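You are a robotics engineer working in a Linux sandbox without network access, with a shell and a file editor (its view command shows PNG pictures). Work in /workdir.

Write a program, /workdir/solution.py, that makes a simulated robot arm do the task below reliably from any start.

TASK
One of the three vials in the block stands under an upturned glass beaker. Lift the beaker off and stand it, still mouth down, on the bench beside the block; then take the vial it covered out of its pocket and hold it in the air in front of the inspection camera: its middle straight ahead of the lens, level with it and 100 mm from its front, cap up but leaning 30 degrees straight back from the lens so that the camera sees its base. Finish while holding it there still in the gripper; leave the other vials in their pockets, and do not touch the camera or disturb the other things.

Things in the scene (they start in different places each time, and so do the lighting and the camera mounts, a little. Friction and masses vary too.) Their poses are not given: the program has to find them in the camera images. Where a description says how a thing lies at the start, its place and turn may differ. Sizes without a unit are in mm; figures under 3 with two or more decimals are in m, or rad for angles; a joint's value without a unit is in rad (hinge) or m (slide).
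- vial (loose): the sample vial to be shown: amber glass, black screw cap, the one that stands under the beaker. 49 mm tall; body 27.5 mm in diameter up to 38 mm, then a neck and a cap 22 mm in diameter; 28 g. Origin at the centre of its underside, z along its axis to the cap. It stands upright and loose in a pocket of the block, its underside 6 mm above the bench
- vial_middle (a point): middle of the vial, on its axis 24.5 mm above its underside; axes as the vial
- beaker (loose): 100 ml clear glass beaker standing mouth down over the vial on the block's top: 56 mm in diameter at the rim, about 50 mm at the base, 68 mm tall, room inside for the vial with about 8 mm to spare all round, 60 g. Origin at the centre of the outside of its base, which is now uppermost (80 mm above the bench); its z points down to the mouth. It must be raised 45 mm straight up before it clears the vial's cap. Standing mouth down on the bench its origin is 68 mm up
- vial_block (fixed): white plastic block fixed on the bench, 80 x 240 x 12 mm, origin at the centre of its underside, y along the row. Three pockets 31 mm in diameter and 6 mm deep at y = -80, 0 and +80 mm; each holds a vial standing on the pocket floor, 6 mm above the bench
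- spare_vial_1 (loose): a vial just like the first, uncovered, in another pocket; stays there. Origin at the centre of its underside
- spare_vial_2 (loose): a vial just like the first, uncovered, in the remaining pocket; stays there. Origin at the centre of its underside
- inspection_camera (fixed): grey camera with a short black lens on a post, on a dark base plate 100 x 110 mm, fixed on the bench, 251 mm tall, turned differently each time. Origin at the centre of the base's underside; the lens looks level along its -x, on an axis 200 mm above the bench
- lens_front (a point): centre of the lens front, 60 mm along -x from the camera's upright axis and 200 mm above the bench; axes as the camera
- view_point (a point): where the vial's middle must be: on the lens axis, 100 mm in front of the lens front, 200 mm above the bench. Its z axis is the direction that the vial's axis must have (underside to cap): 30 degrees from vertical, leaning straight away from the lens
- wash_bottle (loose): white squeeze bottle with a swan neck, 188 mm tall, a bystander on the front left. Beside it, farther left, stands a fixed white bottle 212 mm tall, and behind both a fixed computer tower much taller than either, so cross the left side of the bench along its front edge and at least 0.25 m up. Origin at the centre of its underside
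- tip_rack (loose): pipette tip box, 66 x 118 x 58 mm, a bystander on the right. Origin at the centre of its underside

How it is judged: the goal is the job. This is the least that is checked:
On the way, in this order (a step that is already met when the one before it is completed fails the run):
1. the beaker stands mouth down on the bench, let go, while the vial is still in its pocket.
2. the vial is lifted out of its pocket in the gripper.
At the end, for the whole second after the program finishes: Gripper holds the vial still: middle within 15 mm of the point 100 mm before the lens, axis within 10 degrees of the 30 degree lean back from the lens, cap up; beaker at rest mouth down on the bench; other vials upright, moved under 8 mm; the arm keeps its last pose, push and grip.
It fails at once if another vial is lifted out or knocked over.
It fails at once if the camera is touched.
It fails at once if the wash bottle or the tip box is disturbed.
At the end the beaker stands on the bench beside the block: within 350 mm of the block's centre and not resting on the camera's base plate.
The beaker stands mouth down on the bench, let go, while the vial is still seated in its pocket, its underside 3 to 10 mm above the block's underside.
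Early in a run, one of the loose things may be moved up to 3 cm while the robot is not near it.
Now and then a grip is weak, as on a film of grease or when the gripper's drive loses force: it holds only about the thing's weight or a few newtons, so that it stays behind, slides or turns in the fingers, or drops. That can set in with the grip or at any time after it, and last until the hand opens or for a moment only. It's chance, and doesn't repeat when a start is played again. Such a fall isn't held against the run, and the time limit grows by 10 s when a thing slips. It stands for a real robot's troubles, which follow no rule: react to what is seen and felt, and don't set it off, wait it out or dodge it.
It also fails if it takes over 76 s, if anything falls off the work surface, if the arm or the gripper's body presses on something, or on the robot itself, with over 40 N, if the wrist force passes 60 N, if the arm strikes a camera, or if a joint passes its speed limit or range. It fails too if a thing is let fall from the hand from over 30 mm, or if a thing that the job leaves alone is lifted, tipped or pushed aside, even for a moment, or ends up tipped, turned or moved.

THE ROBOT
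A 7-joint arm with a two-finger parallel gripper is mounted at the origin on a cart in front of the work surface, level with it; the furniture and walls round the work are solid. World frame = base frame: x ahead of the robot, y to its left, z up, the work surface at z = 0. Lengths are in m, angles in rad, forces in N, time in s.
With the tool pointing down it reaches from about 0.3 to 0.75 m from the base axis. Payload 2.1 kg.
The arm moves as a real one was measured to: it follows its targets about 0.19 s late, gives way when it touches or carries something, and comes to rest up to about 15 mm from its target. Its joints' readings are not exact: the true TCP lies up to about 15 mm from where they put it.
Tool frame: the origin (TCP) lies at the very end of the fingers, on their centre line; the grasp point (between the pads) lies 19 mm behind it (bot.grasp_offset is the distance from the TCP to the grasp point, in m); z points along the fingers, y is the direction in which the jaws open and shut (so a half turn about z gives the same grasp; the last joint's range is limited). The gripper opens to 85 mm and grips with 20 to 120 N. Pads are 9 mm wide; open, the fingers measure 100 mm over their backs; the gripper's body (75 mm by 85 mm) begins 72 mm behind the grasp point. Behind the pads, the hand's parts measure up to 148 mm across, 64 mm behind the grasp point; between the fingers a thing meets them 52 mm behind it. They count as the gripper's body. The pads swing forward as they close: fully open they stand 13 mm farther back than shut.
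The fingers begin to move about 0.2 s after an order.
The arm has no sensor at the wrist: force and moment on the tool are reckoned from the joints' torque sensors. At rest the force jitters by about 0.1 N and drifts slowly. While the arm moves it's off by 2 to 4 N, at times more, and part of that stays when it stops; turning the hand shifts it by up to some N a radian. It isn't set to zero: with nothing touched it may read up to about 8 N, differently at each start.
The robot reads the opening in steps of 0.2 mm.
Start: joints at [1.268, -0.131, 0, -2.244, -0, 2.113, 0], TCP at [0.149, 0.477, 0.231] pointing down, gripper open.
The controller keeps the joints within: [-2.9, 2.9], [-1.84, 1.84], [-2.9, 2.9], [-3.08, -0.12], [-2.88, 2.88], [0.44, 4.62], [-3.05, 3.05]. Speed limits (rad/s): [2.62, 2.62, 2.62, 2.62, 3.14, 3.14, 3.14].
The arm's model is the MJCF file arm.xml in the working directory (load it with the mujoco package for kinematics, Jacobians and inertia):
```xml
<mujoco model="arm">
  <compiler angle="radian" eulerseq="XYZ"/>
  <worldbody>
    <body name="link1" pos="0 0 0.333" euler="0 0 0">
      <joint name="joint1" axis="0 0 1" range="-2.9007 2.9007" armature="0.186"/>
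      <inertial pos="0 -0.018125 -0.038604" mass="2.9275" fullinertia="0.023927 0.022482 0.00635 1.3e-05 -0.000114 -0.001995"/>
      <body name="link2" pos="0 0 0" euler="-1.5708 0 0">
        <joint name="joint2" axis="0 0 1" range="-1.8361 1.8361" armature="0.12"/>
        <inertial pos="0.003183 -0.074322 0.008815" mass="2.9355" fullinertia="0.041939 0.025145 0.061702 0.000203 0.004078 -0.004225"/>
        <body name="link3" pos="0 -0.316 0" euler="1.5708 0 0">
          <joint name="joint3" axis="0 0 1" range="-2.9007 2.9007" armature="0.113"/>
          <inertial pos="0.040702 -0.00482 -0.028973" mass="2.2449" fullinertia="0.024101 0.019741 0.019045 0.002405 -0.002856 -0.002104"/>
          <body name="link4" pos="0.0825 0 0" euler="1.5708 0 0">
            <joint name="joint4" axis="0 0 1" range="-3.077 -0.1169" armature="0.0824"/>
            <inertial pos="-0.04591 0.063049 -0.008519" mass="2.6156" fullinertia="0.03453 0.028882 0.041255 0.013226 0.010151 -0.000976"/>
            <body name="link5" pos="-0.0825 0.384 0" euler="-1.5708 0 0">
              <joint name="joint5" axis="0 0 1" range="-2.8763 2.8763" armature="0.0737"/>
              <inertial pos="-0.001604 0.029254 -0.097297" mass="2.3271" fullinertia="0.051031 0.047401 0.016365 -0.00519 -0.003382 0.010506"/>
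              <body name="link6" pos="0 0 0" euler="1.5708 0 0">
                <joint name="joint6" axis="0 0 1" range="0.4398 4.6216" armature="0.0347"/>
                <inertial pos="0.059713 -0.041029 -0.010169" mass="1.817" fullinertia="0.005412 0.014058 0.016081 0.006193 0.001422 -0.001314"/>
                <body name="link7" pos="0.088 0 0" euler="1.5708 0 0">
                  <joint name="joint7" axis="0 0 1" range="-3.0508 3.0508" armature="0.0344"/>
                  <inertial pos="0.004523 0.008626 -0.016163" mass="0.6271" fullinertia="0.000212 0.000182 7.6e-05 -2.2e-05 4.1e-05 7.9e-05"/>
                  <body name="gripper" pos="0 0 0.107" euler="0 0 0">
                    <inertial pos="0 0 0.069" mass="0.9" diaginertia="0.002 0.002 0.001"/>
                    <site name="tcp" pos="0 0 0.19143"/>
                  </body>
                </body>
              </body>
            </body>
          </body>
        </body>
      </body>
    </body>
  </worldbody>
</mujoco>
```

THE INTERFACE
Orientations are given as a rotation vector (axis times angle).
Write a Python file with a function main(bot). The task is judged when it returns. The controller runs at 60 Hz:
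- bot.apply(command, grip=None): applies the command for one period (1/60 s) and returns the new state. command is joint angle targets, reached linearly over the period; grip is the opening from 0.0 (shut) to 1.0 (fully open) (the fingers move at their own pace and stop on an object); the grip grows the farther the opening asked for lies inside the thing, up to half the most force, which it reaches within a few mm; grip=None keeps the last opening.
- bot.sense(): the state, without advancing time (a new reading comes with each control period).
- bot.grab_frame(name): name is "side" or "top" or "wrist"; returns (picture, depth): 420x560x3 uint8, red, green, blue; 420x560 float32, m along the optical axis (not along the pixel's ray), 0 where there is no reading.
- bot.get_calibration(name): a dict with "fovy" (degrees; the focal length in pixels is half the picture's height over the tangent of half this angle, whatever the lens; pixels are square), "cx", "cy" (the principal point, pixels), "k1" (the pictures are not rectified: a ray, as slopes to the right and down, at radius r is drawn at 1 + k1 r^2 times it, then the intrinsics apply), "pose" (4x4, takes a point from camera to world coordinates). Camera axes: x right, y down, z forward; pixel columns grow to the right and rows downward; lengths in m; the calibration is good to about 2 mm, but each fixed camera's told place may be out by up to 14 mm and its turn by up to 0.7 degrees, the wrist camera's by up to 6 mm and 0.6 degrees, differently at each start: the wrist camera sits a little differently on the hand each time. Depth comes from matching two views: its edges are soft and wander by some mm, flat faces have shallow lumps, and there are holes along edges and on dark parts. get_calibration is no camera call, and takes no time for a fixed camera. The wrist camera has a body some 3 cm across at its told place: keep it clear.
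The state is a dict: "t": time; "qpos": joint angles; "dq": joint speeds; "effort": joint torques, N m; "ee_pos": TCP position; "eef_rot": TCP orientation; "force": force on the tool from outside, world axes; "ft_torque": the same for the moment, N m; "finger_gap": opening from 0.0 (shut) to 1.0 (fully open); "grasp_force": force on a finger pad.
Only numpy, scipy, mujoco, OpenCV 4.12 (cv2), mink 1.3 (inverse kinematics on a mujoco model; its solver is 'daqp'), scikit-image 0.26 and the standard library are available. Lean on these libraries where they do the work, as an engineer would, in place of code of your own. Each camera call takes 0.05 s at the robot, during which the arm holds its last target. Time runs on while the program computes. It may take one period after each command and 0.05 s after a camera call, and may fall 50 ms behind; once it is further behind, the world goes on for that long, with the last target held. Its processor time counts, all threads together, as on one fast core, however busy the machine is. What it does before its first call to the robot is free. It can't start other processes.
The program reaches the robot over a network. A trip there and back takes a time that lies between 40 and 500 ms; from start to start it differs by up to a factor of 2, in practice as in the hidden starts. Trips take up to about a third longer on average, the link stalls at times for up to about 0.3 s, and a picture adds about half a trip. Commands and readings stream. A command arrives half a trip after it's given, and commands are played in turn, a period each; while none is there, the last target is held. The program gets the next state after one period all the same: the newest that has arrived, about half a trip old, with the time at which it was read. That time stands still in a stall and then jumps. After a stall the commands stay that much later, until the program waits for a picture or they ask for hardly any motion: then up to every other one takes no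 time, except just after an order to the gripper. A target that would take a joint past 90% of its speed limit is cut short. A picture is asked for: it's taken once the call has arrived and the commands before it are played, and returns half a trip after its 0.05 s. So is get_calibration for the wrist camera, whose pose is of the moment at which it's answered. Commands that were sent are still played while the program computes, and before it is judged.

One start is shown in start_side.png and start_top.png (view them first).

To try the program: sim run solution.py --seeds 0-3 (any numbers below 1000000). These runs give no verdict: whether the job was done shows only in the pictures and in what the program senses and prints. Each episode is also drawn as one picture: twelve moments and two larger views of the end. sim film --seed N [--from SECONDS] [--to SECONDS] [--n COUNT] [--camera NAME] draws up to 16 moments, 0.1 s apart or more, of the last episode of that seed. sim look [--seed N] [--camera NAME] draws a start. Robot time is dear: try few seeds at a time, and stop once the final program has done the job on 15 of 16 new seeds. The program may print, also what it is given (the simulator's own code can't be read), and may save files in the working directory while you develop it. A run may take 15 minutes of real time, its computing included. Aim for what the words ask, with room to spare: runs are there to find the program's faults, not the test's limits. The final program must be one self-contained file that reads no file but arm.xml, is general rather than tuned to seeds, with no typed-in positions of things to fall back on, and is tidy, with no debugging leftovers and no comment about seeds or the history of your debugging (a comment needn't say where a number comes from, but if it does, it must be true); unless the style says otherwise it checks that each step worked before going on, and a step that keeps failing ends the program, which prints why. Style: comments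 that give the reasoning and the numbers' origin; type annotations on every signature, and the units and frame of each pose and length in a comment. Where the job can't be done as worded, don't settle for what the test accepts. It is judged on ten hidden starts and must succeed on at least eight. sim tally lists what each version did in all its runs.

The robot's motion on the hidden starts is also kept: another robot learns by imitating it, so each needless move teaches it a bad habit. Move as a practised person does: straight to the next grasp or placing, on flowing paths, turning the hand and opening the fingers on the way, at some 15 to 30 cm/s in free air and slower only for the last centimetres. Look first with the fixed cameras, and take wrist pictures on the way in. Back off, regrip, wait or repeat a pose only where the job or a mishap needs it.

View /workdir/start_side.png

View /workdir/start_top.png

```bash
cd /workdir; ls -la; sim --help; sim run --help; sim look --help; sim film --help; nproc; python -V
```

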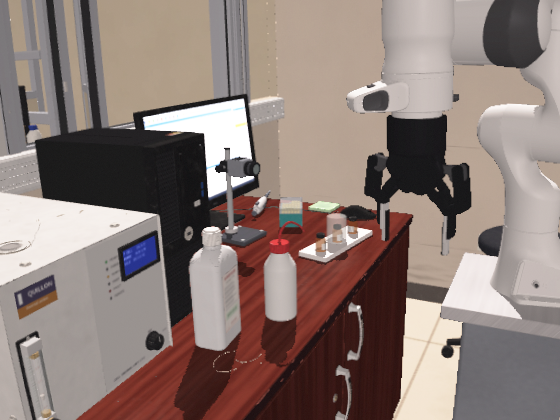

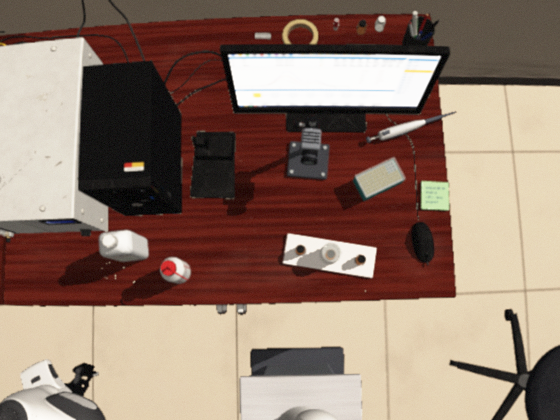

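```text
total 660
drwxr-xr-x  3 agent agent   4096 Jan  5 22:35 .
drwxr-xr-x 23 root  root    4096 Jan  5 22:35 ..
-rw-r--r--  1 agent agent   2520 Jan  1  1970 arm.xml
drwxr-xr-x  2 agent agent   4096 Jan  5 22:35 pics
-rw-r--r--  1 agent agent 284392 Jan  1  1970 start_side.png
-rw-r--r--  1 agent agent 370961 Jan  1  1970 start_top.png
usage: sim [-h] {run,look,film,tally} ...

positional arguments:
  {run,look,film,tally}

options:
  -h, --help            show this help message and exit
usage: sim run [-h] [--seeds SEEDS] [--film] program

positional arguments:
  program

options:
  -h, --help     show this help message and exit
  --seeds SEEDS
  --film
usage: sim look [-h] [--seed SEED] [--camera CAMERA]

options:
  -h, --help       show this help message and exit
  --seed SEED
  --camera CAMERA
usage: sim film [-h] [--seed SEED] [--from START] [--to STOP] [--n N]
                [--camera CAMERA]

options:
  -h, --help       show this help message and exit
  --seed SEED
  --from START
  --to STOP
  --n N
  --camera CAMERA
4
Python 3.13.15
```

```bash
cd /workdir; mkdir -p d; cat > grab.py <<'E'
import numpy as np, pickle, time, os
def main(bot):
    o={}
    s=bot.sense(); print(s, bot.grasp_offset)
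    for n in ("top","side","wrist"):
        o[n]=(*bot.grab_frame(n), bot.get_calibration(n)); print(n,bot.sense()['t'],o[n][2])
    o['s']=s
    pickle.dump(o,open(f"d/g_{time.time():.3f}.pkl","wb"))
E
sim run grab.py --seeds 0-5; ls d pics
```

```text
seed 0: ran (2.04 s)
  peaks (forces smoothed over 0.04 s; joint_speed as a share of its limit): {'wrist_N': 0.03, 'joint_speed': 0.0}
  printed:
    {'t': 0.0, 'qpos': array([ 1.26798681e+00, -1.30323534e-01,  2.50963886e-05, -2.24324937e+00,
           -1.14103908e-07,  2.11234874e+00,  2.46206375e-05]), 'dq': array([-1.00063695e-03, -3.38080322e-04, -8.90757036e-04,  8.27104733e-05,
            3.04020455e-04,  1.87735895e-03,  3.03334797e-04]), 'effort': array([ 6.04972720e-01, -2.73366716e+01,  4.63233478e-01,  2.33313382e+01,
            9.19329625e-01,  2.12574629e+00, -2.54711766e-02]), 'ee_pos': array([0.14911032, 0.4773199 , 0.23110617]), 'eef_rot': array([ 2.53080388e+00,  1.86077154e+00, -7.27122898e-04]), 'force': array([ 1.46389224,  1.13236566, -1.78946513]), 'ft_torque': array([ 0.14581954, -0.32989783, -0.09060785]), 'grasp_force': 0.0, 'finger_gap': 1.000983606557377} 0.0187
    top 0.1667 {'fovy': 42.79980384369631, 'cx': 278.17857347484846, 'cy': 210.6501740919724, 'k1': -0.17321565293985425, 'pose': array([[-0.00307792, -0.98661518,  0.16303685,  0.367777  ],
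           [-0.99999404,  0.00278136, -0.00204721,  0.06041798],
           [ 0.00156634, -0.16304218, -0.98661786,  1.43610101],
           [ 0.        ,  0.        ,  0.        ,  1.        ]])}
    side 0.375 {'fovy': 42.79153362402483, 'cx': 277.883007328058, 'cy': 204.65092616535952, 'k1': -0.10958311656230058, 'pose': array([[-0.89171904, -0.10635671,  0.43991522, -0.0269525 ],
           [-0.45244516,  0.23402038, -0.86053927,  1.18070616],
           [-0.011425  , -0.96639677, -0.25680101,  0.46598771],
           [ 0.        ,  0.        ,  0.        ,  1.        ]])}
    wrist 0.6833 {'fovy': 61.67405056434072, 'cx': 285.06511424060574, 'cy': 201.06037100021172, 'k1': -0.07495832419695446, 'pose': array([[-0.95459257,  0.28504648,  0.08661138,  0.11170552],
           [ 0.29791088,  0.91477482,  0.27282987,  0.40307041],
           [-0.00146071,  0.28624384, -0.95815569,  0.40294491],
           [ 0.        ,  0.        ,  0.        ,  1.        ]])}
seed 1: ran (2.21 s)
  peaks (forces smoothed over 0.04 s; joint_speed as a share of its limit): {'wrist_N': 0.03, 'joint_speed': 0.0}
  printed:
    {'t': 0.0, 'qpos': array([ 1.26800277e+00, -1.30308911e-01,  2.84479818e-06, -2.24326525e+00,
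            4.39317493e-06,  2.11239094e+00, -6.91689647e-06]), 'dq': array([-8.51112067e-04,  4.16593548e-05,  1.06008553e-03,  9.67292374e-04,
            4.32373626e-04,  1.10120805e-03,  5.96281305e-04]), 'effort': array([ 2.75035692e-01, -2.66824935e+01,  1.66686191e-01,  2.39764969e+01,
            6.67482707e-01,  2.76245693e+00, -2.56832176e-02]), 'ee_pos': array([0.14911335, 0.4773235 , 0.23109527]), 'eef_rot': array([ 2.53079235e+00,  1.86080811e+00, -7.18615384e-04]), 'force': array([-0.29585522, -2.27821495, -0.49377985]), 'ft_torque': array([-0.09057635,  0.01691964, -0.08049334]), 'grasp_force': 0.0, 'finger_gap': 1.000983606557377} 0.0187
    top 0.1833 {'fovy': 42.79980384369631, 'cx': 278.17857347484846, 'cy': 210.6501740919724, 'k1': -0.17321565293985425, 'pose': array([[-1.88451003e-02, -9.90047483e-01,  1.39466279e-01,
             3.57659022e-01],
           [-9.99821604e-01,  1.88385941e-02, -1.36689509e-03,
             5.27472628e-02],
           [-1.27405758e-03, -1.39467158e-01, -9.90225878e-01,
             1.42526530e+00],
           [ 0.00000000e+00,  0.00000000e+00,  0.00000000e+00,
             1.00000000e+00]])}
    side 0.425 {'fovy': 42.79153362402483, 'cx': 277.883007328058, 'cy': 204.65092616535952, 'k1': -0.10958311656230058, 'pose': array([[-0.90091234, -0.11482341,  0.41853618, -0.00914701],
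           [-0.43397712,  0.24847799, -0.86598069,  1.18486616],
           [-0.00456217, -0.96180781, -0.27368762,  0.49015167],
           [ 0.        ,  0.        ,  0.        ,  1.        ]])}
    wrist 0.8417 {'fovy': 61.67405056434072, 'cx': 285.06511424060574, 'cy': 201.06037100021172, 'k1': -0.07495832419695446, 'pose': array([[-0.95459258,  0.28504644,  0.08661141,  0.11170328],
           [ 0.29791085,  0.91477486,  0.27282978,  0.40307121],
           [-0.00146079,  0.28624377, -0.95815571,  0.40294837],
           [ 0.        ,  0.        ,  0.        ,  1.        ]])}
seed 2: ran (2.02 s)
  peaks (forces smoothed over 0.04 s; joint_speed as a share of its limit): {'wrist_N': 0.03, 'joint_speed': 0.0}
  printed:
    {'t': 0.0, 'qpos': array([ 1.26802425e+00, -1.30308365e-01,  1.31068353e-05, -2.24325086e+00,
           -1.29662040e-05,  2.11240374e+00,  3.71659838e-06]), 'dq': array([ 0.00065929,  0.00044963,  0.00056885, -0.00066274,  0.00030615,
            0.00057947,  0.0002802 ]), 'effort': array([ -0.09129233, -27.47047509,  -0.19859299,  23.9305728 ,
             0.56578727,   2.51768976,   0.05320101]), 'ee_pos': array([0.1491048 , 0.47733654, 0.23110273]), 'eef_rot': array([ 2.53076667e+00,  1.86084766e+00, -6.69805629e-04]), 'force': array([-0.12448228,  0.11740093, -1.85467623]), 'ft_torque': array([0.05131059, 0.13527496, 0.00034205]), 'grasp_force': 0.0, 'finger_gap': 1.000983606557377} 0.0187
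    top 0.15 {'fovy': 42.79980384369631, 'cx': 278.17857347484846, 'cy': 210.6501740919724, 'k1': -0.17321565293985425, 'pose': array([[-0.03034729, -0.98620656,  0.16271342,  0.35094408],
           [-0.99949256,  0.03151723,  0.0046131 ,  0.04139685],
           [-0.00967775, -0.16249086, -0.98666259,  1.46307227],
           [ 0.        ,  0.        ,  0.        ,  1.        ]])}
    side 0.3667 {'fovy': 42.79153362402483, 'cx': 277.883007328058, 'cy': 204.65092616535952, 'k1': -0.10958311656230058, 'pose': array([[-0.88860396, -0.09392664,  0.44895523, -0.00185473],
           [-0.45766241,  0.24657734, -0.85425098,  1.18474189],
           [-0.03046526, -0.96456073, -0.26209629,  0.4866537 ],
           [ 0.        ,  0.        ,  0.        ,  1.        ]])}
    wrist 0.6667 {'fovy': 61.67405056434072, 'cx': 285.06511424060574, 'cy': 201.06037100021172, 'k1': -0.07495832419695446, 'pose': array([[-0.95459252,  0.28504661,  0.08661143,  0.11170496],
           [ 0.29791102,  0.9147748 ,  0.27282977,  0.40307351],
           [-0.00146075,  0.28624375, -0.95815572,  0.40295083],
           [ 0.        ,  0.        ,  0.        ,  1.        ]])}
seed 3: ran (2.28 s)
  peaks (forces smoothed over 0.04 s; joint_speed as a share of its limit): {'wrist_N': 0.03, 'joint_speed': 0.0}
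  printed:
    {'t': 0.0, 'qpos': array([ 1.26800877e+00, -1.30311236e-01, -2.82958632e-06, -2.24325267e+00,
            2.58678050e-05,  2.11238253e+00,  8.74787303e-06]), 'dq': array([ 0.00012555,  0.00065144, -0.00024571, -0.00042466, -0.00018924,
           -0.0002971 ,  0.00014686]), 'effort': array([  0.32805907, -25.6849881 ,   0.19684497,  21.97538145,
             0.75276884,   1.99446871,   0.04458958]), 'ee_pos': array([0.1491097 , 0.47732787, 0.23110147]), 'eef_rot': array([ 2.53083240e+00,  1.86078616e+00, -7.28196444e-04]), 'force': array([0.89892202, 0.79048315, 1.63499662]), 'ft_torque': array([ 0.1043935 , -0.09508766, -0.02503583]), 'grasp_force': 0.0, 'finger_gap': 1.000983606557377} 0.0187
    top 0.2 {'fovy': 42.79980384369631, 'cx': 278.17857347484846, 'cy': 210.6501740919724, 'k1': -0.17321565293985425, 'pose': array([[-1.20684583e-02, -9.89148477e-01,  1.46422822e-01,
             3.65263515e-01],
           [-9.99927170e-01,  1.19503683e-02, -1.68614896e-03,
             4.14687661e-02],
           [-8.19549851e-05, -1.46432508e-01, -9.89220660e-01,
             1.45630150e+00],
           [ 0.00000000e+00,  0.00000000e+00,  0.00000000e+00,
             1.00000000e+00]])}
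    side 0.4667 {'fovy': 42.79153362402483, 'cx': 277.883007328058, 'cy': 204.65092616535952, 'k1': -0.10958311656230058, 'pose': array([[-0.87972384, -0.14882768,  0.45159306, -0.02751714],
           [-0.47457877,  0.21622122, -0.85324286,  1.18585733],
           [ 0.02934215, -0.96493456, -0.26084541,  0.48474734],
           [ 0.        ,  0.        ,  0.        ,  1.        ]])}
    wrist 0.9 {'fovy': 61.67405056434072, 'cx': 285.06511424060574, 'cy': 201.06037100021172, 'k1': -0.07495832419695446, 'pose': array([[-0.95459254,  0.28504658,  0.08661134,  0.11170582],
           [ 0.29791096,  0.91477477,  0.27282993,  0.40307202],
           [-0.00146063,  0.28624389, -0.95815568,  0.40294733],
           [ 0.        ,  0.        ,  0.        ,  1.        ]])}
seed 4: ran (2.26 s)
  peaks (forces smoothed over 0.04 s; joint_speed as a share of its limit): {'wrist_N': 0.03, 'joint_speed': 0.0}
  printed:
    {'t': 0.0, 'qpos': array([ 1.26800653e+00, -1.30308239e-01,  8.60122811e-06, -2.24323987e+00,
            7.72151929e-06,  2.11238144e+00, -2.58768190e-05]), 'dq': array([-0.00027376, -0.00036867, -0.00051335,  0.00032386,  0.00020292,
            0.00012023,  0.00014421]), 'effort': array([ -1.16311945, -26.9104987 ,  -1.25523324,  24.05028492,
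             0.0918417 ,   2.89065125,  -0.14792079]), 'ee_pos': array([0.14911059, 0.47733264, 0.23110575]), 'eef_rot': array([ 2.53077613e+00,  1.86084826e+00, -7.01332890e-04]), 'force': array([-3.13778159, -0.98481533, -0.53390399]), 'ft_torque': array([-0.10278554,  0.47238501, -0.17693185]), 'grasp_force': 0.0, 'finger_gap': 1.000983606557377} 0.0187
    top 0.1833 {'fovy': 42.79980384369631, 'cx': 278.17857347484846, 'cy': 210.6501740919724, 'k1': -0.17321565293985425, 'pose': array([[-0.03784115, -0.9855771 ,  0.16494191,  0.36148966],
           [-0.99928064,  0.03690925, -0.00871226,  0.04979249],
           [ 0.00249872, -0.16515294, -0.9862648 ,  1.41836652],
           [ 0.        ,  0.        ,  0.        ,  1.        ]])}
    side 0.4583 {'fovy': 42.79153362402483, 'cx': 277.883007328058, 'cy': 204.65092616535952, 'k1': -0.10958311656230058, 'pose': array([[-0.88352535, -0.14597433,  0.44505557, -0.02049954],
           [-0.46759356,  0.2197346 , -0.8561968 ,  1.18338214],
           [ 0.02718865, -0.96457669, -0.26239775,  0.49093703],
           [ 0.        ,  0.        ,  0.        ,  1.        ]])}
    wrist 0.8917 {'fovy': 61.67405056434072, 'cx': 285.06511424060574, 'cy': 201.06037100021172, 'k1': -0.07495832419695446, 'pose': array([[-0.95459258,  0.28504643,  0.08661146,  0.11170159],
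           [ 0.29791085,  0.91477481,  0.27282992,  0.40307046],
           [-0.00146079,  0.28624391, -0.95815567,  0.40294872],
           [ 0.        ,  0.        ,  0.        ,  1.        ]])}
seed 5: ran (2.0 s)
  peaks (forces smoothed over 0.04 s; joint_speed as a share of its limit): {'wrist_N': 0.03, 'joint_speed': 0.0}
  printed:
    {'t': 0.0, 'qpos': array([ 1.26800997e+00, -1.30325158e-01,  4.45241090e-06, -2.24327700e+00,
            1.07525515e-05,  2.11236140e+00, -3.07094335e-05]), 'dq': array([-4.79648109e-04, -8.20995605e-04,  2.67016933e-04,  6.67705901e-05,
            2.61469859e-04, -9.64578901e-04, -4.48635646e-04]), 'effort': array([ -0.23716928, -26.97764602,  -0.36369324,  23.87052638,
             0.81405725,   2.82819638,   0.24879825]), 'ee_pos': array([0.14910426, 0.47731359, 0.2310954 ]), 'eef_rot': array([ 2.53075653e+00,  1.86083891e+00, -7.55187244e-04]), 'force': array([-0.44025516, -1.07742013, -0.46355012]), 'ft_torque': array([-0.2962271 ,  0.04422723,  0.19151953]), 'grasp_force': 0.0, 'finger_gap': 1.000983606557377} 0.0187
    top 0.15 {'fovy': 42.79980384369631, 'cx': 278.17857347484846, 'cy': 210.6501740919724, 'k1': -0.17321565293985425, 'pose': array([[-2.50513855e-02, -9.84753767e-01,  1.72140775e-01,
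             3.38422099e-01],
           [-9.99685809e-01,  2.45318773e-02, -5.14495216e-03,
             4.85275366e-02],
           [ 8.43574646e-04, -1.72215579e-01, -9.85058924e-01,
             1.45072524e+00],
           [ 0.00000000e+00,  0.00000000e+00,  0.00000000e+00,
             1.00000000e+00]])}
    side 0.35 {'fovy': 42.79153362402483, 'cx': 277.883007328058, 'cy': 204.65092616535952, 'k1': -0.10958311656230058, 'pose': array([[-0.89498922, -0.0991446 ,  0.43493062, -0.00259246],
           [-0.4453989 ,  0.25277068, -0.85891024,  1.17388795],
           [-0.0247814 , -0.96243303, -0.27038593,  0.48047096],
           [ 0.        ,  0.        ,  0.        ,  1.        ]])}
    wrist 0.65 {'fovy': 61.67405056434072, 'cx': 285.06511424060574, 'cy': 201.06037100021172, 'k1': -0.07495832419695446, 'pose': array([[-0.95459244,  0.28504689,  0.08661142,  0.11170666],
           [ 0.29791128,  0.91477469,  0.27282987,  0.40307321],
           [-0.00146063,  0.28624385, -0.95815569,  0.40294872],
           [ 0.        ,  0.        ,  0.        ,  1.        ]])}
6 run
d:
g_1799188558.404.pkl
g_1799188558.524.pkl
g_1799188558.694.pkl
g_1799188558.800.pkl
g_1799188564.812.pkl
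g_1799188565.173.pkl

pics:
```

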